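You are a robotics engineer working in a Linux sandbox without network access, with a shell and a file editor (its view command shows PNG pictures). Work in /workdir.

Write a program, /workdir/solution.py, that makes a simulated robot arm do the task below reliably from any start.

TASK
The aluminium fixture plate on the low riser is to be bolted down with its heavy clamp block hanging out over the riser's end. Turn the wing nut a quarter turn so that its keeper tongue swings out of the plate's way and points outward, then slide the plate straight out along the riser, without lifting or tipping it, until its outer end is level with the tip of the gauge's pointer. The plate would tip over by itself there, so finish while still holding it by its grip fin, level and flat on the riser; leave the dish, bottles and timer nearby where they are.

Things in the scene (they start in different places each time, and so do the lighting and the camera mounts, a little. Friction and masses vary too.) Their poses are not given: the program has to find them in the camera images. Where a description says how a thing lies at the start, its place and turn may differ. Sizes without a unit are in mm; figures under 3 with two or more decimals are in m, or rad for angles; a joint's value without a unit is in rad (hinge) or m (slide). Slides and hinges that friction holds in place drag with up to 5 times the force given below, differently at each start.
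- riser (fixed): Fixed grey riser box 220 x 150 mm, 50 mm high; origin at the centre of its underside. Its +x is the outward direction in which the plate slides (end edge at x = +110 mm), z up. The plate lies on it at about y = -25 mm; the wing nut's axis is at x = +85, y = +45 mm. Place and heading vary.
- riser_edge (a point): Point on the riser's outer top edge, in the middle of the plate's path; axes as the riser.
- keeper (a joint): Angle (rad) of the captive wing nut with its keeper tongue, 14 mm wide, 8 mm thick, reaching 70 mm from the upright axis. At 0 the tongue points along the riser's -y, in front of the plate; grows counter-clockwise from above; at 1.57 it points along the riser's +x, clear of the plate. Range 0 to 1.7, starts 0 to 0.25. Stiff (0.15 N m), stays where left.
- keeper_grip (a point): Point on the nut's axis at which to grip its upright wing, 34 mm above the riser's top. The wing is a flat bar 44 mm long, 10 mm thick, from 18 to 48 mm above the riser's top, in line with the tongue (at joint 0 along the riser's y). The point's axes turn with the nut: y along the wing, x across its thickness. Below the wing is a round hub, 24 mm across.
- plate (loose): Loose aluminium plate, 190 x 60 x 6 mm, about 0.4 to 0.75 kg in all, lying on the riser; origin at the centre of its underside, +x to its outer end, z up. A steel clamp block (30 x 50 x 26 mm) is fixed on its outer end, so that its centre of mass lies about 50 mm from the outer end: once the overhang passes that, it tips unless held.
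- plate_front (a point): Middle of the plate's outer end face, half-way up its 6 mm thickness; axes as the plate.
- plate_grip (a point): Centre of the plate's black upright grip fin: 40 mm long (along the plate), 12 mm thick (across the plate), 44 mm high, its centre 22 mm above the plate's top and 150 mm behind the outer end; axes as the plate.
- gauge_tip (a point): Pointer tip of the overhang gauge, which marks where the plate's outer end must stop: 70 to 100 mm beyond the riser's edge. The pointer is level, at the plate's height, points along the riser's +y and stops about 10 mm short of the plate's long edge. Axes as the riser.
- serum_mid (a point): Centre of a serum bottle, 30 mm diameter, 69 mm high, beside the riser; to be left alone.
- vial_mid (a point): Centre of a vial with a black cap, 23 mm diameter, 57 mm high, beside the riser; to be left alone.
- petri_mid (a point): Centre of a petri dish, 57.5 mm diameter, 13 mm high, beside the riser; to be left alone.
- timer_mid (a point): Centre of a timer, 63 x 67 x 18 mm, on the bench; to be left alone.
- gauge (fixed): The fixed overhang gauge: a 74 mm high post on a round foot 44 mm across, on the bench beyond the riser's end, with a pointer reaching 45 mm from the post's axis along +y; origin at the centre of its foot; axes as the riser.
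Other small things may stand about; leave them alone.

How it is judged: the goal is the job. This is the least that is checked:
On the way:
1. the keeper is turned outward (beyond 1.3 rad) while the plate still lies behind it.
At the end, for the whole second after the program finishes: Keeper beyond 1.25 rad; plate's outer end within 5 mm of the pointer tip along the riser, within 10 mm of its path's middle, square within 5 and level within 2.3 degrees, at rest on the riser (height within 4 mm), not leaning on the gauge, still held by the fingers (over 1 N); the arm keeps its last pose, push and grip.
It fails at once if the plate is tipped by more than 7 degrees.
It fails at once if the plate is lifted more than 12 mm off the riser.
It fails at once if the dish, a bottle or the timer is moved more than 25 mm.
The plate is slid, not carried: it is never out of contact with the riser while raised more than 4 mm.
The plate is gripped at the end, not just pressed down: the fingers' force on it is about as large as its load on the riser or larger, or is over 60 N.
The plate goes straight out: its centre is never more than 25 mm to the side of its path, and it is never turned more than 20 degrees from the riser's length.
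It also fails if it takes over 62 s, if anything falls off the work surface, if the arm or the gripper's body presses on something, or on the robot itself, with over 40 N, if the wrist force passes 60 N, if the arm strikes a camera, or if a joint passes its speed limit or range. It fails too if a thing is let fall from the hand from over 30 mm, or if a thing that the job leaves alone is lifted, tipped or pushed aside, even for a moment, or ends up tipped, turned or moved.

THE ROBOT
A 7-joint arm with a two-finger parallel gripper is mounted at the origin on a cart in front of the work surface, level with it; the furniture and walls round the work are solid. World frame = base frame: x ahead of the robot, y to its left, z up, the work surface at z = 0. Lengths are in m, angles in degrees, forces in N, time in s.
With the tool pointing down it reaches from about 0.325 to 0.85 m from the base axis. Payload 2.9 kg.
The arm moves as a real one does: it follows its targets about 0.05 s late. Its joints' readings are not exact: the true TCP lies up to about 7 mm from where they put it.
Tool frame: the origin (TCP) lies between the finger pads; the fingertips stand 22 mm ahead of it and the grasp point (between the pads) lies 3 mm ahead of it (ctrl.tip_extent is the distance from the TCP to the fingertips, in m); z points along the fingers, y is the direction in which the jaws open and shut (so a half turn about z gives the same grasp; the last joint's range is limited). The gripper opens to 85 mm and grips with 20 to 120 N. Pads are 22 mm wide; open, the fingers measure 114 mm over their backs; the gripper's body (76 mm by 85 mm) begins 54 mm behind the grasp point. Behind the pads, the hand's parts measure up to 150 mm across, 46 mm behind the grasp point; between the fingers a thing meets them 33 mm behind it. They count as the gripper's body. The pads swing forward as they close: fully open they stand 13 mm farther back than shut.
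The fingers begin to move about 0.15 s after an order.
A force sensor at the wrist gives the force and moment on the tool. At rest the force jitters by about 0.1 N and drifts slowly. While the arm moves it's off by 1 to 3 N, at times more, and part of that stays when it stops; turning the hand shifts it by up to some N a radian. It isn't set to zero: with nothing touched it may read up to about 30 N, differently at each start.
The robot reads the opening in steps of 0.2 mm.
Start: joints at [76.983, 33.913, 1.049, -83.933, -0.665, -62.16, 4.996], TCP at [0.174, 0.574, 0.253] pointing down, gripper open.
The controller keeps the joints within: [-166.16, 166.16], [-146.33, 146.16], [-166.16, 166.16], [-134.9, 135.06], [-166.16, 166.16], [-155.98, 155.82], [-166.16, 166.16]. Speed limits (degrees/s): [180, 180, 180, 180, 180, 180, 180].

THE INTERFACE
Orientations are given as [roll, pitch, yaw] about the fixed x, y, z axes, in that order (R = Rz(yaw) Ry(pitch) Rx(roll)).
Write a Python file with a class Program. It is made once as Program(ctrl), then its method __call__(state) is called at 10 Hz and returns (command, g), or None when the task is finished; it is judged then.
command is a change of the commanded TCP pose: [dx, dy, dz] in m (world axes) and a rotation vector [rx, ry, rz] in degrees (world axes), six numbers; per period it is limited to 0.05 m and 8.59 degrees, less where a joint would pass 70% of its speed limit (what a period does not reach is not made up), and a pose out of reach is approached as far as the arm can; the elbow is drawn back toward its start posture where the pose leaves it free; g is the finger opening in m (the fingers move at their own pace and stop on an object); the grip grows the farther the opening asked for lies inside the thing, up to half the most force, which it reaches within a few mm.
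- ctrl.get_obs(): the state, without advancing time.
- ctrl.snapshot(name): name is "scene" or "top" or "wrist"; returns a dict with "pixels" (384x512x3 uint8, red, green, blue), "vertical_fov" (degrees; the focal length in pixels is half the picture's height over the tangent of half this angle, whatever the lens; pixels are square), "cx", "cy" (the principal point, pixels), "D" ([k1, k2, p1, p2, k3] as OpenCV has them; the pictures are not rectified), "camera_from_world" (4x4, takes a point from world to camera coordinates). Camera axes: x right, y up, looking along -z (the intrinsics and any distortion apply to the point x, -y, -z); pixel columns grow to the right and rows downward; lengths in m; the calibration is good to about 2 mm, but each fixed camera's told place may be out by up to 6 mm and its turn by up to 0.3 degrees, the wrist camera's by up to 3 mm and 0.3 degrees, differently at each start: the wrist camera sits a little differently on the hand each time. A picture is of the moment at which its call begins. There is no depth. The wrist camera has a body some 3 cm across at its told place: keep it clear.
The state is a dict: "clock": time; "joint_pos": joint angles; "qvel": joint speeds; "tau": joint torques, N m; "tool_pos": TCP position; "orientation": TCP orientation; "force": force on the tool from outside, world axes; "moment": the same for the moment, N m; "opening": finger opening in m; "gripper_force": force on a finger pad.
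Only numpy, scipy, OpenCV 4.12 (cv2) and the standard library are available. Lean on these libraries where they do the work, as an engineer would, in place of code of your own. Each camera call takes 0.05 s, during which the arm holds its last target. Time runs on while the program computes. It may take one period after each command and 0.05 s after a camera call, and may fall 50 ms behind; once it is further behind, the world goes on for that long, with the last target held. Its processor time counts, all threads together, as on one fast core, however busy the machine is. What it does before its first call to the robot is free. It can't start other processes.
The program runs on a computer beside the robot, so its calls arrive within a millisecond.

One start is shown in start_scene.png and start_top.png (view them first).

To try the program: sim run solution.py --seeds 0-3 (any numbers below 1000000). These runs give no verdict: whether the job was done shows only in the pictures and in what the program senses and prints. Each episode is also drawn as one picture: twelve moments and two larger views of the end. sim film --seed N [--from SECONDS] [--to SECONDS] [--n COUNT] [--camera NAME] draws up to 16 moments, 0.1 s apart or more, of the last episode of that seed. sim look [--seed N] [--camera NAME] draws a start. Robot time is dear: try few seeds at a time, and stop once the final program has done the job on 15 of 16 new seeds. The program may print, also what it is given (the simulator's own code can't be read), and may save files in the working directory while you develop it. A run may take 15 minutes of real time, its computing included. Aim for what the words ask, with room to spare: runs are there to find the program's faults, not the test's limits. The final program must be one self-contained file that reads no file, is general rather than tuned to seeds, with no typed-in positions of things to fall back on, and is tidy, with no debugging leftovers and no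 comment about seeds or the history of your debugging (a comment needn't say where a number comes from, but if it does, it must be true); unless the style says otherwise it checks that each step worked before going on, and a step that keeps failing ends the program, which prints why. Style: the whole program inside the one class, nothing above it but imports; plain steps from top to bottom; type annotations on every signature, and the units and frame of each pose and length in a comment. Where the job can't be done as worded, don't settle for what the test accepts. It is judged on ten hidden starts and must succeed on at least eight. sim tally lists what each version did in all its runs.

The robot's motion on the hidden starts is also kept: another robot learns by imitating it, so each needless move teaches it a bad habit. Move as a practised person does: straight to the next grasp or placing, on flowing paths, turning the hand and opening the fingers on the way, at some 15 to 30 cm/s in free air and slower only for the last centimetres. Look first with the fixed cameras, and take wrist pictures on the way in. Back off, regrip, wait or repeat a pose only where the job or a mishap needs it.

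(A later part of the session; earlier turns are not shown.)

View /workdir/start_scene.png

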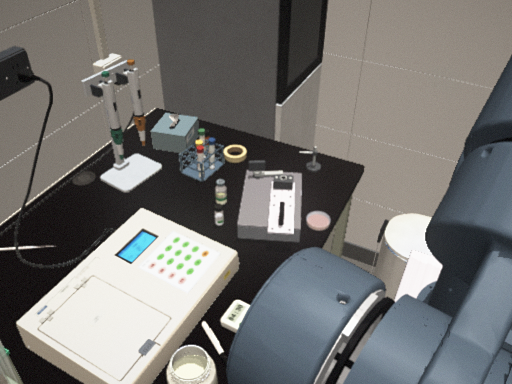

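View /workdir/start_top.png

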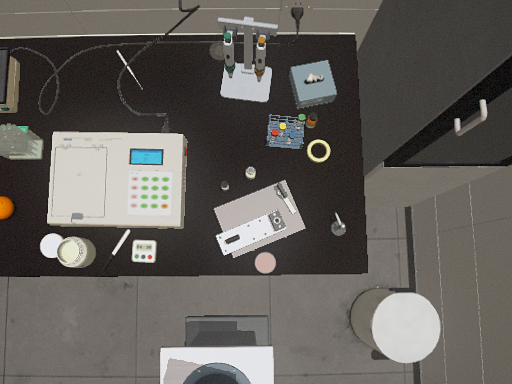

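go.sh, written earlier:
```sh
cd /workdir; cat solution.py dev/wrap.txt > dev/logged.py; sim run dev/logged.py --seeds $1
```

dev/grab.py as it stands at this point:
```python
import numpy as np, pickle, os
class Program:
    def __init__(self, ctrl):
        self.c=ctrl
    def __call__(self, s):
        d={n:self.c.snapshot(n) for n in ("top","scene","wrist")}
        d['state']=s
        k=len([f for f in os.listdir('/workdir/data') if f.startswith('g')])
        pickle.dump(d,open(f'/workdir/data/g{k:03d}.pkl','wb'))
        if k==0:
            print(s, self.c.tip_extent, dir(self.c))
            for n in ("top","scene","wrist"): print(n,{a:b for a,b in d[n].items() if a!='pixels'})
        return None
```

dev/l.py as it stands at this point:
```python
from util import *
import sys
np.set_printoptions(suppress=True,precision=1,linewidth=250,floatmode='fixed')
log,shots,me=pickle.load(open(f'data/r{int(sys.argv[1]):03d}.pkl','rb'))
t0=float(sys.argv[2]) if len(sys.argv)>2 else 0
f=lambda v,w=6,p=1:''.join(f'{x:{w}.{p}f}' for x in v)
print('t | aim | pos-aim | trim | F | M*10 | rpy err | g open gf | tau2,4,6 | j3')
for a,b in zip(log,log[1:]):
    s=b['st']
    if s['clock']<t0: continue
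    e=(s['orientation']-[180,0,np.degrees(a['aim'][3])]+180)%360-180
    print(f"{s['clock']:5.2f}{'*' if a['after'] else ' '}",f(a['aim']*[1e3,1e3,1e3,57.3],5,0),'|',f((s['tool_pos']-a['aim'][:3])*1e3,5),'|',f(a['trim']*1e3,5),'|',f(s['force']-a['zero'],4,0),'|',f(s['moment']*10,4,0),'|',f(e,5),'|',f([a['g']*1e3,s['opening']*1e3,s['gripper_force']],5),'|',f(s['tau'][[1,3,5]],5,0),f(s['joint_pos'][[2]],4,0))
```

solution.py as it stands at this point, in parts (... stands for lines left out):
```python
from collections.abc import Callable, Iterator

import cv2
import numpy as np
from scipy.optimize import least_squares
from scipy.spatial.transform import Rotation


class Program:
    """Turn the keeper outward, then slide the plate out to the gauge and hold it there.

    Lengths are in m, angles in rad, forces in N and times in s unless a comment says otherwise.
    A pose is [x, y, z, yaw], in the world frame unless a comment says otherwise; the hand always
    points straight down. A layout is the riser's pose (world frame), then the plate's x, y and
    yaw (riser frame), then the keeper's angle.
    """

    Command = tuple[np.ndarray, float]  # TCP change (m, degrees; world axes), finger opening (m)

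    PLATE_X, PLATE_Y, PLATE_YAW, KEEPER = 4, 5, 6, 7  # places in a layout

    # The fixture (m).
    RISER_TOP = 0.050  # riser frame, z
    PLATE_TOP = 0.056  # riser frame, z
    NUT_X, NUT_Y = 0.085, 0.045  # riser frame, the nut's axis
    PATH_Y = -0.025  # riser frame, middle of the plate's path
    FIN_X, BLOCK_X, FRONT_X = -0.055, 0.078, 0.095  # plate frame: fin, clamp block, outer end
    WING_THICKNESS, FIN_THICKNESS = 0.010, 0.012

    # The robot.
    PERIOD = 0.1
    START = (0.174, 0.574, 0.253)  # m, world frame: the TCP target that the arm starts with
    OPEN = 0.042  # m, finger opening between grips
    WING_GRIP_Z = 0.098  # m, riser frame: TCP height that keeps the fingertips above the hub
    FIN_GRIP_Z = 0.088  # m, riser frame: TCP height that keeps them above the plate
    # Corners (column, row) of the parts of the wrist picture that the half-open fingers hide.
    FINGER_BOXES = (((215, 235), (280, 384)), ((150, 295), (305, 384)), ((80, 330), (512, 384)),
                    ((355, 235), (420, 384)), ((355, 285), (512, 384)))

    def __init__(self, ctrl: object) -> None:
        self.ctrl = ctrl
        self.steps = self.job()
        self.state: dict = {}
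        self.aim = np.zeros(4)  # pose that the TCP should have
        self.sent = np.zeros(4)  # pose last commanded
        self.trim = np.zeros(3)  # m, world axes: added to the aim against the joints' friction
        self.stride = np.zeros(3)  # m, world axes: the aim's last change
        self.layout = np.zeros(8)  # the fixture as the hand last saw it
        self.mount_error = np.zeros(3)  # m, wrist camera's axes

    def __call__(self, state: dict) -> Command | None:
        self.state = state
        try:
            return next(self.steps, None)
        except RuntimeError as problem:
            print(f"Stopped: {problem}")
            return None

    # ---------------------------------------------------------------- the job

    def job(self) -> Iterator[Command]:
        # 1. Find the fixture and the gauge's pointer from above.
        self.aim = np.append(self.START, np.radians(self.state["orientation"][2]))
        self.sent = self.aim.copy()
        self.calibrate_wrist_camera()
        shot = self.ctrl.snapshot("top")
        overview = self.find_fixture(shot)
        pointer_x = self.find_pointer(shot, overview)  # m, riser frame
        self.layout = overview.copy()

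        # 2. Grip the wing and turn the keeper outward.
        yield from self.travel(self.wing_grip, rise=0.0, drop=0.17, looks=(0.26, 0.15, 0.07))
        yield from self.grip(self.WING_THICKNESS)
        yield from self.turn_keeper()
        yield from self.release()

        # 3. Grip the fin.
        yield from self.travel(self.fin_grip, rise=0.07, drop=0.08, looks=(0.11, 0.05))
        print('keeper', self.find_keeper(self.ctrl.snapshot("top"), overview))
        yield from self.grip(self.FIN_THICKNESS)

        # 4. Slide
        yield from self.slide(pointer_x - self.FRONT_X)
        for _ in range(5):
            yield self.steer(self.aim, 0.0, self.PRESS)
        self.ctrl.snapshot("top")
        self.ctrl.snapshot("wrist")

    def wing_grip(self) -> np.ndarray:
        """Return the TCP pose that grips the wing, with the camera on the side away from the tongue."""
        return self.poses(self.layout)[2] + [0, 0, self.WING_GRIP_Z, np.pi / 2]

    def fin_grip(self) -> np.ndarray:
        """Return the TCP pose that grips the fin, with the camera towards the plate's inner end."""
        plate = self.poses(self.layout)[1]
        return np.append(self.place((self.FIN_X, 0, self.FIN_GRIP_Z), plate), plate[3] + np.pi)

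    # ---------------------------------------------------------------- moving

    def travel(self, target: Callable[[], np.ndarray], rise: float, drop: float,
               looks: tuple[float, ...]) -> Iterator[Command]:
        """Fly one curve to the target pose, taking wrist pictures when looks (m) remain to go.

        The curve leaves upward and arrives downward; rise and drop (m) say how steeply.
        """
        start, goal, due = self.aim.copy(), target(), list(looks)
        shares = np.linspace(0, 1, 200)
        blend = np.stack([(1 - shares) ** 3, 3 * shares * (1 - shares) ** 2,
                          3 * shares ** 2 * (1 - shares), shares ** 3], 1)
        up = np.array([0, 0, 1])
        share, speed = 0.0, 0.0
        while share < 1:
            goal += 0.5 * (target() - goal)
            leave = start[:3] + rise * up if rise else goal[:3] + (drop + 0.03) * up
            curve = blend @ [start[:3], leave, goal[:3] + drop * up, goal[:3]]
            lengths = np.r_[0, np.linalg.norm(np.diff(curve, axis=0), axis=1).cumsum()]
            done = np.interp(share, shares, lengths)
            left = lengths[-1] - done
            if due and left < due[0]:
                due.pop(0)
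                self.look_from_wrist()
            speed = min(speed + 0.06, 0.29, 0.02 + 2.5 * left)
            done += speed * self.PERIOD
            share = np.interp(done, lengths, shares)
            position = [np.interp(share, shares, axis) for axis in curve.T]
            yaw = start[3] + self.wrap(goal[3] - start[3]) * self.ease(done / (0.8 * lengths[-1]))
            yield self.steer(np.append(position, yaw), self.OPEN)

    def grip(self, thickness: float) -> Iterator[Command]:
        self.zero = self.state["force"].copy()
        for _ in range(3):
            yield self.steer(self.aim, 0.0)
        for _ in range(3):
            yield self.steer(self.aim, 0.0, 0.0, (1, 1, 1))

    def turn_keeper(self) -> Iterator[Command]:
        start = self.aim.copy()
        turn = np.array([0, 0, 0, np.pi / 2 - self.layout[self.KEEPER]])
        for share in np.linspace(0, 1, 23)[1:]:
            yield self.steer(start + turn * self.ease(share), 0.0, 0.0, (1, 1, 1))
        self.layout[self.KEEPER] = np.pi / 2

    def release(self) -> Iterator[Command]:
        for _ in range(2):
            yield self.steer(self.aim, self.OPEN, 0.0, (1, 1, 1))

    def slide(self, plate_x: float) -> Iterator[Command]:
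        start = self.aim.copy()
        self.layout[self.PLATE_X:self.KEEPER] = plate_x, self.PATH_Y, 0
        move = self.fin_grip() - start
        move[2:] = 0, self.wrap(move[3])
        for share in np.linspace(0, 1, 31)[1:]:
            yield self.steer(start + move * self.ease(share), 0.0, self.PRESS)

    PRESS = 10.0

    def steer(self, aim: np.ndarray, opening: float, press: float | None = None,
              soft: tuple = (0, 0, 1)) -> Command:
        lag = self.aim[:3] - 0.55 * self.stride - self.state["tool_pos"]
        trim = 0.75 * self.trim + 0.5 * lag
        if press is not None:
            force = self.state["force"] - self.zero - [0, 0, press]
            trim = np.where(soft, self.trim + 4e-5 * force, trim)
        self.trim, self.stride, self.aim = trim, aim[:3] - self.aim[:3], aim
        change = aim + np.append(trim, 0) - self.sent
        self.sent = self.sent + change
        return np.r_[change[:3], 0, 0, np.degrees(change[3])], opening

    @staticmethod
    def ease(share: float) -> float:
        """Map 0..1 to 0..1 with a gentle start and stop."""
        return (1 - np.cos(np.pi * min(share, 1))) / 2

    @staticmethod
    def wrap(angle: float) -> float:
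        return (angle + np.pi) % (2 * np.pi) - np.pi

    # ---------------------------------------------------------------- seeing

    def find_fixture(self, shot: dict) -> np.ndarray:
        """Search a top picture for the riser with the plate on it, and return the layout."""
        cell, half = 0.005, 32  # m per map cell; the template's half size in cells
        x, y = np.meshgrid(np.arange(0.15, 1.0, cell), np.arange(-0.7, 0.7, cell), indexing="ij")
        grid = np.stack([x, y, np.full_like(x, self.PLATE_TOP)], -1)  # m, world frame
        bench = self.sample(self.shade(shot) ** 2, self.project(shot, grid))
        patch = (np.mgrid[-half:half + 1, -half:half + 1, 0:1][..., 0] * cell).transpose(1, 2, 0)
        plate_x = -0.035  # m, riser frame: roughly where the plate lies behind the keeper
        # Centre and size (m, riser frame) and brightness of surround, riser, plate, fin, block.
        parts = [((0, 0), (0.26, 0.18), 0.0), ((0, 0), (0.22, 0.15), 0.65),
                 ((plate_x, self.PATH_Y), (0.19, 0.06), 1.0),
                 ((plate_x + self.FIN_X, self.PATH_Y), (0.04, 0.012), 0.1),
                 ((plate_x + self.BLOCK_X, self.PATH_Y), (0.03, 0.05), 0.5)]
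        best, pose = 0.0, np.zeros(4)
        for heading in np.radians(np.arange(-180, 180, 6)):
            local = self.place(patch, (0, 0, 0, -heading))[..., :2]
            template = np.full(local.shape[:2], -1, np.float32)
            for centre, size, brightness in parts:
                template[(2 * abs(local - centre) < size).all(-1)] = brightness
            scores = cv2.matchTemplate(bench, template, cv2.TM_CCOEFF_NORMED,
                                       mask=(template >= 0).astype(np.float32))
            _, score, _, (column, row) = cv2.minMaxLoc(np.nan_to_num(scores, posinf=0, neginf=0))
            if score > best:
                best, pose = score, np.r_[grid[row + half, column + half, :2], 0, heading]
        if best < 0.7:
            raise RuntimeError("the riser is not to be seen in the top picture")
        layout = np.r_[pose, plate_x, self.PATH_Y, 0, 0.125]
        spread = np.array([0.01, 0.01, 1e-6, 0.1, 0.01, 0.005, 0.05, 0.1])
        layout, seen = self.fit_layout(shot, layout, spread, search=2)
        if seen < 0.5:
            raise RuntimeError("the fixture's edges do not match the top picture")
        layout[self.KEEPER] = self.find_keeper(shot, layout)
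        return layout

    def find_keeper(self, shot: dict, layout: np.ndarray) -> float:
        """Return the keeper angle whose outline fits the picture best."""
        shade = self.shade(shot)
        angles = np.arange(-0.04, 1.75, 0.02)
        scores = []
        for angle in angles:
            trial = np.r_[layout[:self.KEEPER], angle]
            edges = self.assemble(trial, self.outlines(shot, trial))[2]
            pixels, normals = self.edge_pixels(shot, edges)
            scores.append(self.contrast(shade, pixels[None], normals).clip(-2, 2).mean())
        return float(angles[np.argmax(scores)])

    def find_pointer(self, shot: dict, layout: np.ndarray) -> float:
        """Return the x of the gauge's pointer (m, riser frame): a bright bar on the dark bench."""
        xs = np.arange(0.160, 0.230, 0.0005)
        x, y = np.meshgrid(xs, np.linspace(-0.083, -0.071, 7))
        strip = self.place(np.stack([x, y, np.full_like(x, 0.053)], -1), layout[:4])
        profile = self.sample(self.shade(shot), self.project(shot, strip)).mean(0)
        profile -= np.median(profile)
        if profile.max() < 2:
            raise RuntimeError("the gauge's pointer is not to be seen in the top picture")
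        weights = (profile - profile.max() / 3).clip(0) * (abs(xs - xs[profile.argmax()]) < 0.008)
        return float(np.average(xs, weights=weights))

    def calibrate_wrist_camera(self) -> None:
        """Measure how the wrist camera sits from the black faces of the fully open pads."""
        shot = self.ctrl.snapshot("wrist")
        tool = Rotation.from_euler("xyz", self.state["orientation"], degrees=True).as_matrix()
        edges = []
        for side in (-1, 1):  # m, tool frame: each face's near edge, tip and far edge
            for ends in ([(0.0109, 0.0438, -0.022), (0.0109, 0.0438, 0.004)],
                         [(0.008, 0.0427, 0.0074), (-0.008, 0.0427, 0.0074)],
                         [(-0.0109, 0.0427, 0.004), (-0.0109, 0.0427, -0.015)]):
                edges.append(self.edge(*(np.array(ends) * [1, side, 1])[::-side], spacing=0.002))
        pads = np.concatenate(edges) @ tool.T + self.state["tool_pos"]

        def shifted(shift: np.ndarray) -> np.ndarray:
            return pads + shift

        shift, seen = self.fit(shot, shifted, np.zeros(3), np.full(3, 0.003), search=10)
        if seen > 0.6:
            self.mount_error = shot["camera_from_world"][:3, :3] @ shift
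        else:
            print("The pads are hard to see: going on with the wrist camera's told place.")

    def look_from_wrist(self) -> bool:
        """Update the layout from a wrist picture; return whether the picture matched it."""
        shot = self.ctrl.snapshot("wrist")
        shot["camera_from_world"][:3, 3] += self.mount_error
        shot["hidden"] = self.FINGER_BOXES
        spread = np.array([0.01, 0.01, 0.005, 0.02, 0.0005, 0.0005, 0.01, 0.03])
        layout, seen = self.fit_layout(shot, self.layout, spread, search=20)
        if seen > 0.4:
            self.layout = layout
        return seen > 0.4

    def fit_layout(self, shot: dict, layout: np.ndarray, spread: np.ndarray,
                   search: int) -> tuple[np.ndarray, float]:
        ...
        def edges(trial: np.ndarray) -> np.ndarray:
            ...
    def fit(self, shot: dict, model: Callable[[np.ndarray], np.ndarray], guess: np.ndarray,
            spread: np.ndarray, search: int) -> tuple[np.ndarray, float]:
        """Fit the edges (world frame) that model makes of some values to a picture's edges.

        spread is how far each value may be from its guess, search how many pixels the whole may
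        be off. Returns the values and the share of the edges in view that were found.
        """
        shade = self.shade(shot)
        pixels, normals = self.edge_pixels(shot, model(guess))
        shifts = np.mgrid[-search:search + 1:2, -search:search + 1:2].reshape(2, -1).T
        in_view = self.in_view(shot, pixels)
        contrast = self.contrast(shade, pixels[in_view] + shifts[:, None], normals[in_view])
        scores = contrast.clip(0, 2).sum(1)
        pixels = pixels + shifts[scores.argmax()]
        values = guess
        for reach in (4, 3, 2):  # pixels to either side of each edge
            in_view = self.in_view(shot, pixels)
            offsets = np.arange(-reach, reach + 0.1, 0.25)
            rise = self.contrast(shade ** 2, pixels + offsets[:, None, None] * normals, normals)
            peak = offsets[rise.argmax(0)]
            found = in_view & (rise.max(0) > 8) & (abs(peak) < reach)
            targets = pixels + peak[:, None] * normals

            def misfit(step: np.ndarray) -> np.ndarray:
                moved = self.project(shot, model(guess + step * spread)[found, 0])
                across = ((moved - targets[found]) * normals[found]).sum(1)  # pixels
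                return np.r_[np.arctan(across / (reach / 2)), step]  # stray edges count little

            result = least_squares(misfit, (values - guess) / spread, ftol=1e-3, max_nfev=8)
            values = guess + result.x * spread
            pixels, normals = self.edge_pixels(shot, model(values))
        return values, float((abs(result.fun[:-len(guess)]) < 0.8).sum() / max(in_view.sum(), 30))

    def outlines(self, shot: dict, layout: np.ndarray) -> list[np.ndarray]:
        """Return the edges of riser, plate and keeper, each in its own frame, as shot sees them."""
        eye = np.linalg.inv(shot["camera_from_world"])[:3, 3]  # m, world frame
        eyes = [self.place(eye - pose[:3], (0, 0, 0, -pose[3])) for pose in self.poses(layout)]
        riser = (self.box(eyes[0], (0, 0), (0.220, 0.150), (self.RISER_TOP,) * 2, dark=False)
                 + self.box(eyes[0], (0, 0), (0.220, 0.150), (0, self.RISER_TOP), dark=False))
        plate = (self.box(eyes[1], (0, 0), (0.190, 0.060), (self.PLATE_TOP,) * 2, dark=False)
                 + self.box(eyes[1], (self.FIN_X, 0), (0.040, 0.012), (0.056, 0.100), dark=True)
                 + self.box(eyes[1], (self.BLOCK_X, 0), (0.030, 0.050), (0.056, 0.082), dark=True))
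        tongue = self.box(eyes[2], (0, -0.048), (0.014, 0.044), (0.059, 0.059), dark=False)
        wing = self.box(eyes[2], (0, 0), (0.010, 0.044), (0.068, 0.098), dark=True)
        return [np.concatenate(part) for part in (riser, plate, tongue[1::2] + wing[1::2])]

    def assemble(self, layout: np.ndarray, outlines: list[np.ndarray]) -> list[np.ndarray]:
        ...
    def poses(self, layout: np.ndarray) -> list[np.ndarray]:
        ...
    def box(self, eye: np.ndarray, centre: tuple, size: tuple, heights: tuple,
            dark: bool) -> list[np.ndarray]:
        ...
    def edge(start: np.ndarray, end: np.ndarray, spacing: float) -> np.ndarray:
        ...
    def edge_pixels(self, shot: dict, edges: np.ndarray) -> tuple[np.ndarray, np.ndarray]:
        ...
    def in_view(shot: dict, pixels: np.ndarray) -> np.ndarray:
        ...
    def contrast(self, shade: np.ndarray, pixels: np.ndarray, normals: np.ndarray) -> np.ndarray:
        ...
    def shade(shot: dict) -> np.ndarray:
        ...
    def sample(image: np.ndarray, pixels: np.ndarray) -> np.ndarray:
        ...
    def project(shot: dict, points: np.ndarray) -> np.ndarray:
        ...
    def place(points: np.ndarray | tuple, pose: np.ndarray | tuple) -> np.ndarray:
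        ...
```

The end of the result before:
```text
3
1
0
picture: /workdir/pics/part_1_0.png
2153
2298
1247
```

```bash
cd /workdir; python3 - <<'E'
s=open('solution.py').read()
head=s[:s.index("    Command = tuple")]
see=s[s.index("    # ---------------------------------------------------------------- seeing"):]
mid='''    Command = tuple[np.ndarray, float]  # TCP change (m, degrees; world axes), finger opening (m)

    PLATE_X, PLATE_Y, PLATE_YAW, KEEPER = 4, 5, 6, 7  # places in a layout
    TRIES = 3

    # The fixture.
    RISER_TOP, PLATE_TOP, BLOCK_TOP = 0.050, 0.056, 0.082  # m, riser frame, z
    NUT_X, NUT_Y = 0.085, 0.045  # m, riser frame: the nut's axis
    PATH_Y = -0.025  # m, riser frame: the middle of the plate's path
    FIN_X, BLOCK_X, FRONT_X = -0.055, 0.078, 0.095  # m, plate frame: fin, clamp block, outer end
    WING_THICKNESS, FIN_THICKNESS = 0.010, 0.012  # m

    # The robot.
    PERIOD = 0.1  # s
    START = (0.174, 0.574, 0.253)  # m, world frame: the TCP target that the arm starts with
    OPEN, SHUT = 0.042, 0.0  # m, finger openings
    WING_GRIP_Z = 0.098  # m, riser frame: TCP height that keeps the fingertips above the hub
    FIN_GRIP_Z = 0.088  # m, riser frame: TCP height that keeps them above the plate
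    GIVE = 4e-5  # m per N and period by which the hand gives way while it grips
    PRESS = 10.0  # N down on the fin: enough to keep the overhanging plate flat
    # Corners (column, row) of the parts of the wrist picture that the half-open fingers hide.
    FINGER_BOXES = (((215, 235), (280, 384)), ((150, 295), (305, 384)), ((80, 330), (512, 384)),
                    ((355, 235), (420, 384)), ((355, 285), (512, 384)))

    def __init__(self, ctrl: Any) -> None:
        self.ctrl = ctrl
        self.steps = self.job()
        self.state: dict = {}
        self.aim = np.zeros(4)  # TCP pose last commanded
        self.layout = np.zeros(8)  # the fixture where the arm's own readings put it
        self.overview = np.zeros(8)  # the fixture where the top camera saw it at the start
        self.block_map = np.zeros(0)  # how the clamp block's top looked at the start
        self.free_force = np.zeros(3)  # N, world axes: the wrist's reading with nothing touched
        self.mount_error = np.zeros(3)  # m, wrist camera's axes

    def __call__(self, state: dict) -> Command | None:
        self.state = state
        try:
            return next(self.steps, None)
        except RuntimeError as problem:
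            print(f"Stopped: {problem}.")
            return None

    # ---------------------------------------------------------------- the job

    def job(self) -> Iterator[Command]:
        # 1. Find the fixture and the gauge's pointer from above.
        self.aim = np.append(self.START, np.radians(self.state["orientation"][2]))
        self.calibrate_wrist_camera()
        shot = self.ctrl.snapshot("top")
        self.overview = self.find_fixture(shot)
        self.layout = self.overview.copy()
        self.block_map = self.map_block(shot, self.block_start(), margin=0)
        stop_x = self.find_pointer(shot) - self.FRONT_X  # m, riser frame: the plate's goal

        # 2. Turn the keeper outward, take hold of the fin and see that the way is clear.
        for _ in range(self.TRIES):
            yield from self.take_hold("wing", self.wing_grip, self.WING_THICKNESS)
            yield from self.turn_keeper()
            yield from self.release()
            yield from self.take_hold("fin", self.fin_grip, self.FIN_THICKNESS)
            self.layout[self.KEEPER] = self.find_keeper(self.ctrl.snapshot("top"), self.overview)
            if self.layout[self.KEEPER] > 1.4:
                break
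            yield from self.release()
        else:
            raise RuntimeError("the keeper does not turn outward")

        # 3. Slide the plate out in one stroke, whose last part is aimed by the top camera.
        self.layout[self.PLATE_X:self.KEEPER] = stop_x, self.PATH_Y, 0
        goal = self.fin_grip()
        stroke = self.ease(np.linspace(0, 1, 31))
        yield from self.slide(goal, stroke[:23])
        miss = self.measure_miss(stop_x, goal)
        if miss is not None:
            goal[:3] = self.state["tool_pos"] - self.place(miss, (0, 0, 0, self.layout[3]))
        yield from self.slide(goal, stroke[22:])

        # 4. See that it stands at the pointer, held and resting on the riser; keep holding it.
        for _ in range(self.TRIES):
            miss = self.measure_miss(stop_x, goal)
            if miss is None:
                raise RuntimeError("holding the plate, but its end is not to be seen at the gauge")
            press = (self.state["force"] - self.free_force)[2]
            if abs(miss[0]) < 0.0025 and abs(miss[1]) < 0.005 and press > 0.4 * self.PRESS:
                print(f"Done: keeper at {self.layout[self.KEEPER]:.2f} rad, plate's end "
                      f"{miss[0] * 1000:+.1f} mm from the pointer and {miss[1] * 1000:+.1f} mm "
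                      f"from its path's middle, pressed down with {press:.0f} N.")
                return
            goal[:3] -= self.place(miss, (0, 0, 0, self.layout[3]))
            yield from self.slide(goal, self.ease(np.linspace(0, 1, 7)))
        raise RuntimeError("the plate does not come to rest at the pointer")

    def wing_grip(self) -> np.ndarray:
        """Return the TCP pose that grips the wing, with the camera opposite the tongue."""
        return self.poses(self.layout)[2] + [0, 0, self.WING_GRIP_Z, np.pi / 2]

    def fin_grip(self) -> np.ndarray:
        """Return the TCP pose that grips the fin, with the camera towards the plate's inner end."""
        plate = self.poses(self.layout)[1]
        return np.append(self.place((self.FIN_X, 0, self.FIN_GRIP_Z), plate), plate[3] + np.pi)

    # ---------------------------------------------------------------- moving

    def take_hold(self, name: str, target: Callable[[], np.ndarray],
                  thickness: float) -> Iterator[Command]:
        """Go to the target TCP pose and grip the upright bar of this thickness (m) there."""
        for _ in range(self.TRIES):
            if not (yield from self.travel(target)):
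                print(f"The fingers bumped into something on the way down to the {name}.")
                continue
            for _ in range(2):  # the fingers are still on their way
                yield self.move(np.zeros(4), self.SHUT)
            self.free_force = self.state["force"].copy()
            for _ in range(6):
                yield self.move(self.give_way(0), self.SHUT)
                if self.holding(thickness):
                    return
            print(f"The fingers missed the {name}.")
            yield from self.release()
        raise RuntimeError(f"cannot get hold of the {name}")

    def travel(self, target: Callable[[], np.ndarray]) -> Generator[Command, None, bool]:
        """Fly one curve down onto the target TCP pose, which wrist pictures refine on the way.

        Returns False if the fingers meet something on the way down.
        """
        start, goal = self.aim.copy(), target()
        from_above = start[2] > goal[2] + 0.1
        looks = [0.27, 0.08] if from_above else [0.07]  # m still to go at each wrist picture
        cruise = 0.29 if from_above else 0.22  # m/s
        up = np.array([0, 0, 1])
        shares = np.linspace(0, 1, 200)
        share, speed = 0.0, 0.0
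        while share < 1:
            goal += 0.6 * (target() - goal)
            if from_above:
                bends = goal[:3] + 0.20 * up, goal[:3] + 0.17 * up  # m, world frame
            else:
                bends = start[:3] + 0.07 * up, goal[:3] + 0.08 * up
            curve = BPoly(np.array([start[:3], *bends, goal[:3]])[:, None], [0, 1])
            chords = np.linalg.norm(np.diff(curve(shares), axis=0), axis=1)
            lengths = np.append(0, chords.cumsum())  # m along the curve
            done = np.interp(share, shares, lengths)
            left = lengths[-1] - done

            if left > 0.045:  # the fingertips are still above everything
                self.free_force = self.state["force"].copy()
            elif looks:
                raise RuntimeError("the wrist pictures do not match the fixture")
            elif (self.state["force"] - self.free_force)[2] > 15:
                return False
            if looks and left < looks[0] and self.look_from_wrist():
                looks.pop(0)

            speed = min(speed + 0.06, cruise, 0.02 + 2.5 * left)
            done += speed * self.PERIOD
            share = np.interp(done, lengths, shares)
            yaw = start[3] + self.wrap(goal[3] - start[3]) * self.ease(done / (0.8 * lengths[-1]))
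            yield self.move(np.append(curve(share), yaw) - self.aim, self.OPEN)
        return True

    def turn_keeper(self) -> Iterator[Command]:
        """Turn the gripped wing until the tongue points outward, letting the nut lead the TCP."""
        turn = self.wrap(self.layout[3] + np.pi - self.aim[3])
        for part in np.diff(self.ease(np.linspace(0, 1, 21))):
            yield self.move(self.give_way(0) + [0, 0, 0, turn * part], self.SHUT)
        self.layout[self.KEEPER] = np.pi / 2

    def release(self) -> Iterator[Command]:
        """Open the fingers until they have let go."""
        for _ in range(10):
            yield self.move(self.give_way(0), self.OPEN)
            if self.state["gripper_force"] < 10:
                return
        raise RuntimeError("the fingers do not let go")

    def slide(self, goal: np.ndarray, stroke: np.ndarray) -> Iterator[Command]:
        """Slide the gripped plate, pressing it down, through part of a stroke to a TCP pose.

        stroke lists the share of the whole way (0 to 1) that is done after each period.
        """
        for before, after in zip(stroke, stroke[1:]):
            way = goal - self.aim
            way[3] = self.wrap(way[3])
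            change = way * (after - before) / (1 - before)
            change[2] = self.give_way(self.PRESS)[2]
            yield self.move(change, self.SHUT)
            if not self.holding(self.FIN_THICKNESS):
                raise RuntimeError("the fin has slipped out of the fingers")
            if np.linalg.norm((self.state["force"] - self.free_force)[:2]) > 35:
                raise RuntimeError("something is in the plate's way")

    def give_way(self, press: float) -> np.ndarray:
        """Return the change of TCP pose that eases the load towards a pure downward press (N)."""
        return np.append(self.GIVE * (self.state["force"] - self.free_force - [0, 0, press]), 0)

    def holding(self, thickness: float) -> bool:
        """Return whether the pads are firmly and flat on a bar of this thickness (m)."""
        return self.state["gripper_force"] > 30 and abs(self.state["opening"] - thickness) < 0.003

    def move(self, change: np.ndarray, opening: float) -> Command:
        """Return the command for a change of the TCP pose and a finger opening (m)."""
        self.aim = self.aim + change
        return np.r_[change[:3], 0, 0, np.degrees(change[3])], opening

    @staticmethod
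    def ease(share: np.ndarray | float) -> np.ndarray | float:
        """Map 0..1 to 0..1 with a gentle start and stop."""
        return (1 - np.cos(np.pi * np.minimum(share, 1))) / 2

    @staticmethod
    def wrap(angle: float) -> float:
        return (angle + np.pi) % (2 * np.pi) - np.pi

'''
head=head.replace("import Callable, Iterator","import Callable, Generator, Iterator\nfrom typing import Any").replace("from scipy.optimize","from scipy.interpolate import BPoly\nfrom scipy.optimize")
see=see.replace("def find_pointer(self, shot: dict, layout: np.ndarray)","def find_pointer(self, shot: dict)").replace("0.053)], -1), layout[:4])","0.053)], -1), self.overview[:4])")
see=see.replace("(0.056, 0.100), dark=True)","(self.PLATE_TOP, 0.100),\n                            dark=True)").replace("(0.056, 0.082), dark=True)","\n                            (self.PLATE_TOP, self.BLOCK_TOP), dark=True)").replace("0.050), \n","0.050),\n")
see=see.replace('''    def calibrate_wrist_camera''','''    def block_start(self) -> np.ndarray:
        """Return the middle of the clamp block's top at the start (m, riser frame)."""
        x, y, yaw = self.overview[self.PLATE_X:self.KEEPER]
        return self.place((self.BLOCK_X, 0, self.BLOCK_TOP), (x, y, 0, yaw))

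    def map_block(self, shot: dict, centre: np.ndarray, margin: int) -> np.ndarray:
        """Map a top picture, along the riser's axes, where the block's top would be at centre.

        centre is in m in the riser frame; margin adds map cells all round.
        """
        cells = np.mgrid[-24 - margin:25 + margin, -44 - margin:45 + margin, 0:1][..., 0]
        points = self.place(centre + cells.transpose(1, 2, 0) * self.MAP_CELL, self.overview[:4])
        shade = self.shade(shot)
        detail = shade - cv2.GaussianBlur(shade, (0, 0), 2)  # takes out broad shadows
        return self.sample(detail, self.project(shot, points))

    def measure_miss(self, stop_x: float, goal: np.ndarray) -> np.ndarray | None:
        """Return how far the plate's outer end is off its stop (m, riser axes), or None if hidden.

        stop_x (m, riser frame) is the plate's place at the stop, goal the TCP pose meant for it.
        """
        stop = np.array([stop_x + self.BLOCK_X, self.PATH_Y, self.BLOCK_TOP])  # the block's place
        expected = self.place(self.state["tool_pos"] - goal[:3], (0, 0, 0, -self.layout[3]))
        expected[2] = 0
        margin = 30
        view = self.map_block(self.ctrl.snapshot("top"), stop + expected, margin)
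        scores = cv2.matchTemplate(view, self.block_map, cv2.TM_CCOEFF_NORMED)
        _, score, _, (column, row) = cv2.minMaxLoc(scores)
        if score < 0.5:
            return None
        return expected + np.array([row - margin, column - margin, 0]) * self.MAP_CELL

    def calibrate_wrist_camera''')
mid=mid.replace("    TRIES = 3\n","    TRIES = 3\n    MAP_CELL = 0.0005  # m, in the maps of the clamp block\n")
see=see.replace('''shot["camera_from_world"][:3, 3] += self.mount_error''','''shot["camera_from_world"] = shot["camera_from_world"].copy()
        shot["camera_from_world"][:3, 3] += self.mount_error''')
see=see.replace('''        in_view = self.in_view(shot, pixels)
        contrast =''','''        in_view = self.in_view(shot, pixels)
        if in_view.sum() < 30:
            return guess, 0.0
        contrast =''')
open('solution.py','w').write(head+mid+see)
E
cat > dev/wrap.txt <<'E'

import pickle, os, copy
Base = Program
class Spy:
    def __init__(s, c): s.c=c; s.shots=[]; s.tip_extent=c.tip_extent
    def get_obs(s): return s.c.get_obs()
    def snapshot(s, n):
        t=s.c.get_obs()['clock']; r=s.c.snapshot(n); s.shots.append((n,t,copy.deepcopy(r))); return r
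class Program(Base):
    def __init__(s, c):
        super().__init__(Spy(c)); s.log=[]; s.g=0
    def measure_miss(s,a,b):
        e=s.place(s.state["tool_pos"] - b[:3], (0, 0, 0, -s.layout[3]))
        r=super().measure_miss(a,b); print('miss',None if r is None else (r[:2]*1e3).round(1),'expected',(e[:2]*1e3).round(1)); return r
    def fit(s,*a,**k):
        r=super().fit(*a,**k); s.seen=getattr(s,'seen',[])+[round(r[1],2)]; return r
    def rec(s,st,after):
        s.log.append(dict(st=st,aim=s.aim.copy(),trim=np.zeros(3),layout=s.layout.copy(),zero=s.free_force.copy(),g=s.g,after=after))
    def __call__(s, st):
        r=super().__call__(st)
        if r is not None: s.g=r[1]
        s.rec(st,r is None)
        if r is None:
            for i in range(8):
                s.ctrl.c.snapshot('top'); s.ctrl.c.snapshot('top'); s.rec(s.ctrl.get_obs(),True)
            for n in ('top','wrist','scene'): s.ctrl.snapshot(n)
            k=len([f for f in os.listdir('/workdir/data') if f.startswith('r')])
            pickle.dump((s.log,s.ctrl.shots,s.mount_error),open(f'/workdir/data/r{k:03d}.pkl','wb')); print('log',k,s.seen,'heading',round(np.degrees(s.layout[3])))
        return r
E
sed -i "s/,f(a\['trim'\]\*1e3,5),'|'//" dev/l.py
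bash dev/go.sh 0-2; python3 dev/l.py 2 3.5
```

```text
seed 0: ran (15.73 s, 0.43 s of it while the program computed)
  peaks (forces smoothed over 0.04 s; joint_speed as a share of its limit): {'wrist_N': 17.62, 'joint_speed': 0.28}
  printed:
    miss [-31.4   4.4] expected [-32.4   3.4]
    miss [-5.4  3.4] expected [-5.4  3.4]
    miss [0.2 1.4] expected [-5.3  4.4]
    Done: keeper at 1.60 rad, plate's end +0.2 mm from the pointer and +1.4 mm from its path's middle, pressed down with 9 N.
    log 1 [0.98, 0.91, 0.77, 0.73, 0.8] heading -95
seed 1: ran (15.17 s, 0.42 s of it while the program computed)
  peaks (forces smoothed over 0.04 s; joint_speed as a share of its limit): {'wrist_N': 13.27, 'joint_speed': 0.32}
  printed:
    miss [-24.4   3.8] expected [-25.9   3.8]
    miss [-2.2  2.6] expected [-2.7  3.1]
    Done: keeper at 1.62 rad, plate's end -2.2 mm from the pointer and +2.6 mm from its path's middle, pressed down with 11 N.
    log 2 [1.0, 0.85, 0.65, 0.73, 0.82] heading -69
seed 2: ran (16.87 s, 0.42 s of it while the program computed)
  peaks (forces smoothed over 0.04 s; joint_speed as a share of its limit): {'wrist_N': 23.94, 'joint_speed': 0.29}
  printed:
    miss [-30.9   3.7] expected [-31.4   3.7]
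    miss [-5.4  3.7] expected [-5.4  3.7]
    miss [2.3 1. ] expected [-3.2  4.5]
    miss [ 6.3 -3.1] expected [3.3 3.4]
    Stopped: the plate does not come to rest at the pointer.
    log 3 [1.0, 0.89, 0.78, 0.73, 0.8] heading -93
seed 0 drawn, picture: /workdir/pics/film_20_0.png
seed 1 drawn, picture: /workdir/pics/film_20_1.png
seed 2 drawn, picture: /workdir/pics/film_20_2.png
3 run
t | aim | pos-aim | trim | F | M*10 | rpy err | g open gf | tau2,4,6 | j3
 3.57    613 -115  246   26 |  -9.8 18.0  9.6 |    0  -6  -3 |   -1   1  -1 |  -0.2 -0.6 -0.0 |  42.0 41.9  0.0 |     5   45   -7   -9
 3.67    628 -141  234   26 |  -9.2 11.7 10.5 |    1  -1   1 |   -2   1  -1 |  -0.3 -0.5 -0.4 |  42.0 41.9  0.0 |   -31   43   -7   -8
 3.77    640 -162  217   26 |  -9.0  9.1 12.0 |    2   1   1 |   -1   0  -1 |  -0.2 -0.3 -0.5 |  42.0 41.9  0.0 |   -35   41   -3   -7
 3.87    649 -176  193   26 | -10.6  6.0 15.6 |   -2  -1  -1 |   -1   1  -1 |   0.2  0.2 -0.5 |  42.0 41.9  0.0 |   -39   33   11   -6
 3.97    654 -183  168   26 |  -8.5  1.8 14.9 |    0   0  -3 |   -2   1  -1 |   0.3  0.3 -0.6 |  42.0 41.9  0.0 |   -61   27    8   -5
 4.12    655 -186  148   26 |  -4.0  1.4 11.6 |    1   1   5 |   -0   1  -1 |   0.2  0.2 -0.3 |  42.0 41.9  0.0 |   -43    7   12   -4
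 4.22    655 -186  132   26 |   3.6 -0.4 15.5 |    2  -1  -1 |   -1  -0  -1 |  -0.4 -0.5 -0.3 |  42.0 41.9  0.0 |   -42   -3    7   -4
 4.32    655 -186  120   26 |   1.1  0.6 10.4 |    1  -1  -2 |   -0   1  -1 |  -0.1 -0.2 -0.1 |  42.0 41.9  0.0 |   -64    9    8   -3
 4.42    655 -186  111   26 |   0.2  1.0  6.1 |    0  -0  -2 |   -0   1  -1 |  -0.0 -0.1  0.1 |  42.0 41.9  0.0 |   -68    7    7   -3
 4.52    655 -186  105   26 |   0.2  0.5  4.3 |    1  -0  -1 |   -1   1  -1 |  -0.0 -0.0  0.1 |  42.0 41.9  0.0 |   -66    6    7   -2
 4.62    655 -186  100   26 |   0.1  0.3  3.3 |    0  -0  -1 |   -1   1  -1 |  -0.0 -0.0  0.0 |  42.0 41.9  0.0 |   -64    6    7   -2
 4.72    655 -186   96   26 |   0.1  0.2  2.6 |    0  -1  -2 |   -1   1  -1 |  -0.0 -0.0 -0.0 |  42.0 41.9  0.0 |   -62    5    7   -2
 4.82    655 -186   93   26 |   0.0  0.2  2.1 |    0  -0  -2 |   -1   1  -1 |  -0.0 -0.0 -0.0 |  42.0 41.9  0.0 |   -62    5    7   -2
 4.92    655 -186   93   26 |  -0.4  0.3 -0.1 |   -0  -0  -2 |   -0   1  -1 |   0.0  0.0 -0.0 |  42.0 41.9  0.0 |   -73    6    7   -1
 5.02    655 -186   93   26 |  -0.5  0.2 -0.4 |    0  -1  -1 |   -1   1  -1 |   0.0  0.1 -0.0 |   0.0 41.9  0.0 |   -85    5    7   -1
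 5.12    655 -186   93   26 |  -1.3  0.4 -1.6 |    0  -0  -2 |   -1   1  -1 |   0.1  0.2 -0.0 |   0.0 36.1  0.0 |  -100    5    8   -1
 5.22    655 -186   93   26 |  -1.4  0.5 -2.3 |   -0   0   0 |   -1   1  -1 |   0.1  0.2 -0.0 |   0.0 21.1  0.0 |  -117    5    7   -1
 5.32    655 -186   93   26 |  -1.0  0.2 -2.7 |   -1  -0  -5 |   -1   6  -2 |   0.1  0.2 -0.1 |   0.0  8.9 59.1 |  -138    4    7   -0
 5.42    655 -186   93   27 |  -1.0  0.2 -2.7 |   -1   2  12 |    2   2  -3 |   0.1  0.2 -0.5 |   0.0  8.9 61.9 |  -152    2    7   -0
 5.52    655 -186   94   28 |  -1.0  0.2 -3.1 |    1   0   9 |   -0  -2  -3 |   0.1  0.2 -1.1 |   0.0  8.9 61.6 |  -149    1    8    0
 5.62    655 -186   94   31 |  -1.0  0.1 -3.5 |    1   0   4 |   -2  -1  -3 |   0.1  0.2 -1.6 |   0.0  8.9 60.8 |  -150    2    6    1
 5.72    655 -186   94   34 |  -0.9  0.0 -3.7 |    2  -1   1 |   -4  -4  -3 |   0.1  0.2 -2.0 |   0.0  8.9 60.4 |  -152    2    6    2
 5.82    655 -186   94   39 |  -0.9 -0.0 -3.8 |    3  -2   0 |   -4  -5  -3 |   0.1  0.2 -2.5 |   0.0  8.9 60.2 |  -152    2    6    3
 5.92    655 -186   94   44 |  -0.9 -0.1 -3.8 |    3  -1  -1 |   -5  -6  -3 |   0.1  0.1 -2.8 |   0.0  8.9 60.1 |  -153    2    6    4
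 6.02    655 -186   94   49 |  -0.8 -0.1 -3.8 |    4  -1  -1 |   -5  -6  -3 |   0.1  0.1 -3.1 |   0.0  8.9 60.0 |  -152    2    6    5
 6.12    655 -186   94   56 |  -0.8 -0.2 -3.8 |    6  -2  -2 |   -6  -7  -3 |   0.1  0.1 -3.4 |   0.0  8.9 59.8 |  -152    2    6    6
 6.22    656 -186   94   62 |  -0.8 -0.2 -3.8 |    6  -1  -1 |   -6  -7  -3 |   0.1  0.1 -3.5 |   0.0  8.9 59.7 |  -151    2    6    8
 6.32    656 -186   94   69 |  -0.7 -0.3 -3.8 |    6  -2  -3 |   -6  -8  -3 |   0.1  0.1 -3.6 |   0.0  8.9 59.7 |  -151    2    5    9
 6.42    656 -186   94   75 |  -0.7 -0.2 -3.7 |    7  -1  -2 |   -5  -8  -3 |   0.1  0.0 -3.6 |   0.0  8.9 59.7 |  -150    2    5   10
 6.52    656 -186   94   82 |  -0.7 -0.2 -3.7 |    8  -2  -2 |   -5  -8  -3 |   0.1 -0.0 -3.6 |   0.0  8.9 59.7 |  -149    2    5   12
 6.62    657 -186   94   88 |  -0.7 -0.1 -3.6 |    8  -0  -3 |   -4  -8  -3 |   0.1 -0.0 -3.4 |   0.0  8.9 59.7 |  -149    2    5   13
 6.72    657 -186   94   94 |  -0.7 -0.1 -3.5 |    7  -1  -1 |   -3  -7  -3 |   0.1 -0.1 -3.2 |   0.0  8.9 59.8 |  -148    2    5   14
 6.82    657 -186   94   99 |  -0.7 -0.0 -3.5 |    7   1  -2 |   -2  -6  -3 |   0.1 -0.1 -2.9 |   0.0  8.9 60.0 |  -147    2    5   15
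 6.92    658 -186   94  103 |  -0.7  0.0 -3.5 |    6   2  -0 |   -1  -4  -2 |   0.1 -0.1 -2.5 |   0.0  8.9 60.1 |  -146    3    5   16
 7.02    658 -186   94  107 |  -0.7 -0.0 -3.5 |    6   2   1 |   -0  -2  -2 |   0.1 -0.1 -2.1 |   0.0  8.9 60.2 |  -146    3    4   16
 7.12    658 -186   94  109 |  -0.8 -0.0 -3.5 |    5   3   2 |   -0  -0  -2 |   0.1 -0.1 -1.7 |   0.0  8.9 60.3 |  -145    4    4   17
 7.22    658 -186   94  111 |  -0.9 -0.1 -3.6 |    5   2   1 |   -1   1  -2 |   0.1 -0.1 -1.2 |   0.0  8.9 60.3 |  -144    7    3   17
 7.32    658 -186   94  112 |  -1.0 -0.2 -3.7 |    5   2   2 |   -0  -0  -2 |   0.1 -0.1 -0.4 |   0.0  8.9 60.2 |  -148   18    1   17
 7.42    659 -186   94  112 |  -1.3 -0.4 -3.7 |    9   4   0 |    3  -8  -2 |   0.0 -0.1  0.0 |  42.0  8.9 60.0 |  -147   36   -1   16
 7.52    659 -186   94  112 |  -3.4 -0.9 -3.6 |    2   2  -0 |   -1   1  -0 |   0.2 -0.2  0.0 |  42.0 14.9  0.0 |  -135   37   -3   16
 7.62    659 -185  100  112 |  -1.9 -1.8 -7.1 |    1  -0  -1 |   -1  -0  -0 |   0.0 -0.1 -0.1 |  42.0 29.7  0.0 |  -173   38  -10   15
 7.72    656 -182  111  112 |  -1.0 -2.6-10.5 |    0  -0   1 |   -1   0  -0 |   0.2 -0.2 -0.1 |  42.0 41.7  0.0 |  -196   32   -7   15
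 7.82    648 -174  124  112 |   7.6 -7.2 -7.1 |    0  -0   3 |   -2  -1  -0 |  -0.3  0.1 -0.3 |  42.0 41.9  0.0 |  -194  -12   -7   14
 7.92    635 -160  135  111 |  12.3-10.4 -0.5 |   -0  -1   0 |   -2  -1  -0 |  -0.5  0.4 -0.0 |  42.0 41.9  0.0 |  -157  -12    2   14
 8.02    621 -144  141  111 |   8.9 -9.4  3.6 |   -2   3  -0 |   -1   1  -0 |  -0.0  0.2  0.1 |  42.0 41.9  0.0 |  -132   -2   10   12
 8.12    606 -128  144  111 |  10.1 -9.2  6.0 |    2  -1  -1 |   -1  -0  -0 |  -0.2  0.3  0.2 |  42.0 41.9  0.0 |  -129   -3    8   11
 8.22    591 -112  145  111 |  10.2 -8.9  7.3 |   -0   0  -2 |   -1   0  -0 |  -0.2  0.3  0.2 |  42.0 41.9  0.0 |  -130   -2    8   10
 8.32    576  -96  142  111 |  10.3 -8.6  8.5 |   -1  -1   1 |   -1   0  -0 |  -0.2  0.2  0.2 |  42.0 41.9  0.0 |  -125   -2    8    9
 8.42    561  -80  137  111 |  10.5 -8.2 10.1 |    1   0   2 |   -1   0  -0 |  -0.3  0.2  0.2 |  42.0 41.9  0.0 |  -117   -3    8    8
 8.52    548  -65  129  111 |  10.6 -7.5 12.2 |   -1   0  -1 |   -1   0  -0 |  -0.3  0.3  0.2 |  42.0 41.9  0.0 |  -107   -3    9    7
 8.67    538  -55  120  111 |   9.3 -5.7 13.0 |    2  -3  -0 |   -3  -2  -0 |  -0.5  0.3  0.1 |  42.0 41.9  0.0 |   -46  -14   10    6
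 8.77    533  -50  110  111 |   9.0 -2.7 16.0 |    1   1   0 |    1   0  -0 |  -0.9  0.5  0.1 |  42.0 41.9  0.0 |     1    3    8    5
 8.87    530  -46  102  112 |   6.6 -1.5 13.5 |    0  -1  -1 |   -1   0  -0 |  -0.8  0.4  0.1 |  42.0 41.9  0.0 |   -11    2    7    4
 8.97    529  -44   96  112 |   3.3 -0.6  7.9 |    0  -1  -1 |   -1   0  -0 |  -0.4  0.2  0.0 |  42.0 41.9  0.0 |   -41    2    7    4
 9.07    528  -44   91  112 |   1.0 -0.2  3.7 |    1  -0  -1 |   -1   0  -0 |  -0.1  0.0 -0.1 |  42.0 41.9  0.0 |   -50    2    7    4
 9.17    528  -43   87  112 |   0.2 -0.1  2.0 |    1  -0  -1 |   -1   0  -0 |   0.0 -0.0 -0.2 |  42.0 41.9  0.0 |   -46    1    7    3
 9.27    527  -43   84  112 |   0.0  0.0  1.6 |    1  -0  -1 |   -1  -0  -0 |   0.0  0.0 -0.1 |  42.0 41.9  0.0 |   -41    2    7    3
 9.37    527  -43   83  112 |  -0.9  0.2  0.1 |    1  -1  -1 |   -1  -0  -0 |   0.1 -0.0 -0.1 |  42.0 41.9  0.0 |   -48    7    7    3
 9.47    527  -43   83  112 |  -1.9  0.2 -0.4 |    1  -0  -1 |   -1  -0  -0 |   0.2 -0.1 -0.1 |   0.0 41.9  0.0 |   -43   15    7    2
 9.57    527  -43   83  112 |  -2.7  0.2 -0.3 |    1  -0  -0 |   -1  -0  -0 |   0.2 -0.1 -0.1 |   0.0 36.1  0.0 |   -37   25    6    2
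 9.67    527  -43   83  112 |  -3.8  0.3 -0.6 |   -0  -0  -0 |   -1  -0  -0 |   0.2 -0.1 -0.1 |   0.0 21.1  0.0 |   -38   35    5    2
 9.77    527  -43   83  112 |  -2.1  0.5 -0.2 |   -0  -1  -3 |   -2   4  -4 |   0.1 -0.0 -0.1 |   0.0 11.3 58.2 |   -39   30    4    2
 9.92    528  -44   83  112 |  -1.6  0.6  0.1 |   -3   1   2 |    2   8  -2 |   0.1 -0.0 -0.1 |   0.0 11.3 59.1 |   -36   33    3    2
10.02    528  -44   82  112 |  -1.0  1.1  0.4 |   -3   2   7 |    4  11  -2 |   0.0 -0.0 -0.1 |   0.0 11.3 59.7 |   -37   32    3    1
10.12    529  -46   82  112 |  -0.3  1.6  0.5 |   -3   2  10 |    5  12  -2 |  -0.1  0.0 -0.1 |   0.0 11.3 60.1 |   -37   32    1    1
10.22    529  -48   82  112 |   0.2  2.8  0.6 |   -3   2  11 |    5  14  -2 |  -0.2  0.1  0.0 |   0.0 11.3 60.3 |   -36   33   -1    1
10.32    530  -51   82  112 |   1.0  4.6  0.5 |   -3   1  11 |    5  14  -2 |  -0.3  0.1  0.2 |   0.0 11.3 60.3 |   -36   33   -3    1
10.42    532  -54   82  112 |   2.1  7.0  0.6 |   -4   3  12 |    8  15  -2 |  -0.5  0.2  0.4 |   0.0 11.3 60.3 |   -35   33   -7    1
10.52    533  -58   82  112 |   2.8  8.1  0.6 |   -2   3   9 |   10  10  -1 |  -0.5  0.2  0.5 |   0.0 11.3 60.2 |   -36   32   -6    1
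10.62    535  -63   82  112 |   2.8  8.5  0.6 |   -1   4   9 |   10  10  -1 |  -0.5  0.2  0.5 |   0.0 11.3 60.2 |   -36   32   -6    1
10.72    537  -67   82  112 |   2.7  8.6  0.6 |   -2   4  10 |   10  10  -1 |  -0.5  0.2  0.5 |   0.0 11.3 60.2 |   -36   32   -6    1
10.82    538  -73   82  112 |   2.7  8.8  0.6 |   -3   5  11 |   11  10  -1 |  -0.5  0.2  0.5 |   0.0 11.3 60.2 |   -36   32   -6    1
10.92    540  -78   82  112 |   2.6  9.0  0.5 |   -2   4  11 |   10  10  -1 |  -0.5  0.2  0.5 |   0.0 11.3 60.2 |   -37   33   -6    1
11.02    543  -84   82  112 |   2.6  9.1  0.5 |   -2   4  10 |   11  10  -1 |  -0.5  0.2  0.5 |   0.0 11.3 60.2 |   -37   33   -6    1
11.12    545  -90   82  112 |   2.5  9.1  0.4 |   -2   4  10 |   11  10  -1 |  -0.5  0.2  0.5 |   0.0 11.3 60.2 |   -38   33   -6    1
11.22    547  -96   82  112 |   2.5  9.0  0.4 |   -2   4  10 |   11  10  -1 |  -0.5  0.2  0.5 |   0.0 11.3 60.2 |   -38   33   -6    1
11.32    549 -102   82  112 |   2.4  8.8  0.4 |   -2   5  10 |   11   9  -1 |  -0.5  0.2  0.4 |   0.0 11.3 60.1 |   -39   33   -6    1
11.42    552 -108   82  112 |   2.2  8.6  0.4 |   -1   4   8 |   11   9  -1 |  -0.5  0.2  0.4 |   0.0 11.3 60.1 |   -39   33   -6    1
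11.52    554 -114   82  112 |   2.1  8.2  0.4 |   -1   3   9 |   11   9  -1 |  -0.5  0.2  0.3 |   0.0 11.3 60.1 |   -40   34   -6    1
11.62    556 -120   82  111 |   1.9  7.8  0.4 |   -3   3   9 |   11   9  -1 |  -0.5  0.2  0.2 |   0.0 11.3 60.1 |   -40   34   -6    1
11.72    558 -126   82  111 |   1.8  7.4  0.5 |   -1   3   9 |   11   9  -1 |  -0.5  0.2  0.1 |   0.0 11.3 60.1 |   -41   34   -6    1
11.82    560 -131   82  111 |   1.6  7.0  0.4 |   -1   4   9 |   11   9  -1 |  -0.5  0.2  0.1 |   0.0 11.3 60.1 |   -41   34   -6    1
11.92    562 -137   82  111 |   1.4  6.5  0.5 |   -1   4   9 |   11   9  -1 |  -0.4  0.2 -0.0 |   0.0 11.3 60.1 |   -42   34   -6    1
12.02    564 -141   82  111 |   1.3  6.0  0.5 |   -0   3   9 |   11   9  -1 |  -0.4  0.2 -0.1 |   0.0 11.3 60.1 |   -43   34   -6    1
12.17    566 -145   82  111 |   1.1  5.8  0.5 |   -3   5  11 |   12  13  -2 |  -0.4  0.2 -0.1 |   0.0 11.3 60.3 |   -37   37   -6    1
12.27    567 -149   82  111 |   1.2  5.1  0.5 |   -1   3   6 |    9   8  -1 |  -0.4  0.2 -0.2 |   0.0 11.3 59.9 |   -43   34   -6    1
12.37    568 -152   82  111 |   1.2  4.7  0.6 |   -2   3  10 |   11  10  -1 |  -0.4  0.2 -0.2 |   0.0 11.3 60.2 |   -44   34   -6    1
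12.47    569 -155   82  111 |   1.4  4.4  0.5 |   -2   4  11 |   11  10  -1 |  -0.4  0.2 -0.2 |   0.0 11.3 60.3 |   -44   33   -6    1
12.57    570 -157   82  111 |   1.5  4.1  0.5 |   -2   4  11 |   11  10  -1 |  -0.4  0.2 -0.2 |   0.0 11.3 60.3 |   -44   33   -5    1
12.67    570 -158   82  111 |   1.6  3.9  0.4 |   -2   3  11 |   11  11  -1 |  -0.4  0.2 -0.2 |   0.0 11.3 60.3 |   -45   33   -5    1
12.77    571 -159   82  111 |   1.7  3.8  0.4 |   -3   3  11 |   11  11  -1 |  -0.4  0.2 -0.1 |   0.0 11.3 60.3 |   -45   33   -5    1
12.87    571 -159   82  111 |   1.9  3.7  0.3 |   -3   3  11 |   10  13  -2 |  -0.4  0.2 -0.1 |   0.0 11.3 60.3 |   -45   33   -5    1
13.02*   571 -159   82  111 |   1.9  3.7  0.3 |   -3   3  11 |    9  13  -2 |  -0.4  0.2 -0.1 |   0.0 11.3 60.3 |   -45   33   -5    1
13.12*   571 -159   82  111 |   1.9  3.7  0.3 |   -3   3  11 |   10  13  -2 |  -0.4  0.2 -0.1 |   0.0 11.3 60.3 |   -45   33   -5    1
13.22*   571 -159   82  111 |   1.9  3.7  0.3 |   -3   3  11 |   10  13  -2 |  -0.4  0.2 -0.1 |   0.0 11.3 60.3 |   -45   33   -5    1
13.32*   571 -159   82  111 |   1.9  3.7  0.3 |   -3   3  11 |   10  13  -2 |  -0.4  0.2 -0.1 |   0.0 11.3 60.3 |   -45   33   -5    1
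13.42*   571 -159   82  111 |   1.9  3.7  0.3 |   -3   3  11 |   10  13  -2 |  -0.4  0.2 -0.1 |   0.0 11.3 60.3 |   -45   33   -5    1
13.52*   571 -159   82  111 |   1.9  3.7  0.3 |   -3   3  11 |   10  13  -2 |  -0.4  0.2 -0.1 |   0.0 11.3 60.3 |   -45   33   -5    1
13.62*   571 -159   82  111 |   1.9  3.7  0.3 |   -3   3  11 |   10  13  -2 |  -0.4  0.2 -0.1 |   0.0 11.3 60.3 |   -45   33   -5    1
13.72*   571 -159   82  111 |   1.9  3.7  0.3 |   -3   3  11 |   10  13  -2 |  -0.4  0.2 -0.1 |   0.0 11.3 60.3 |   -45   33   -5    1
```

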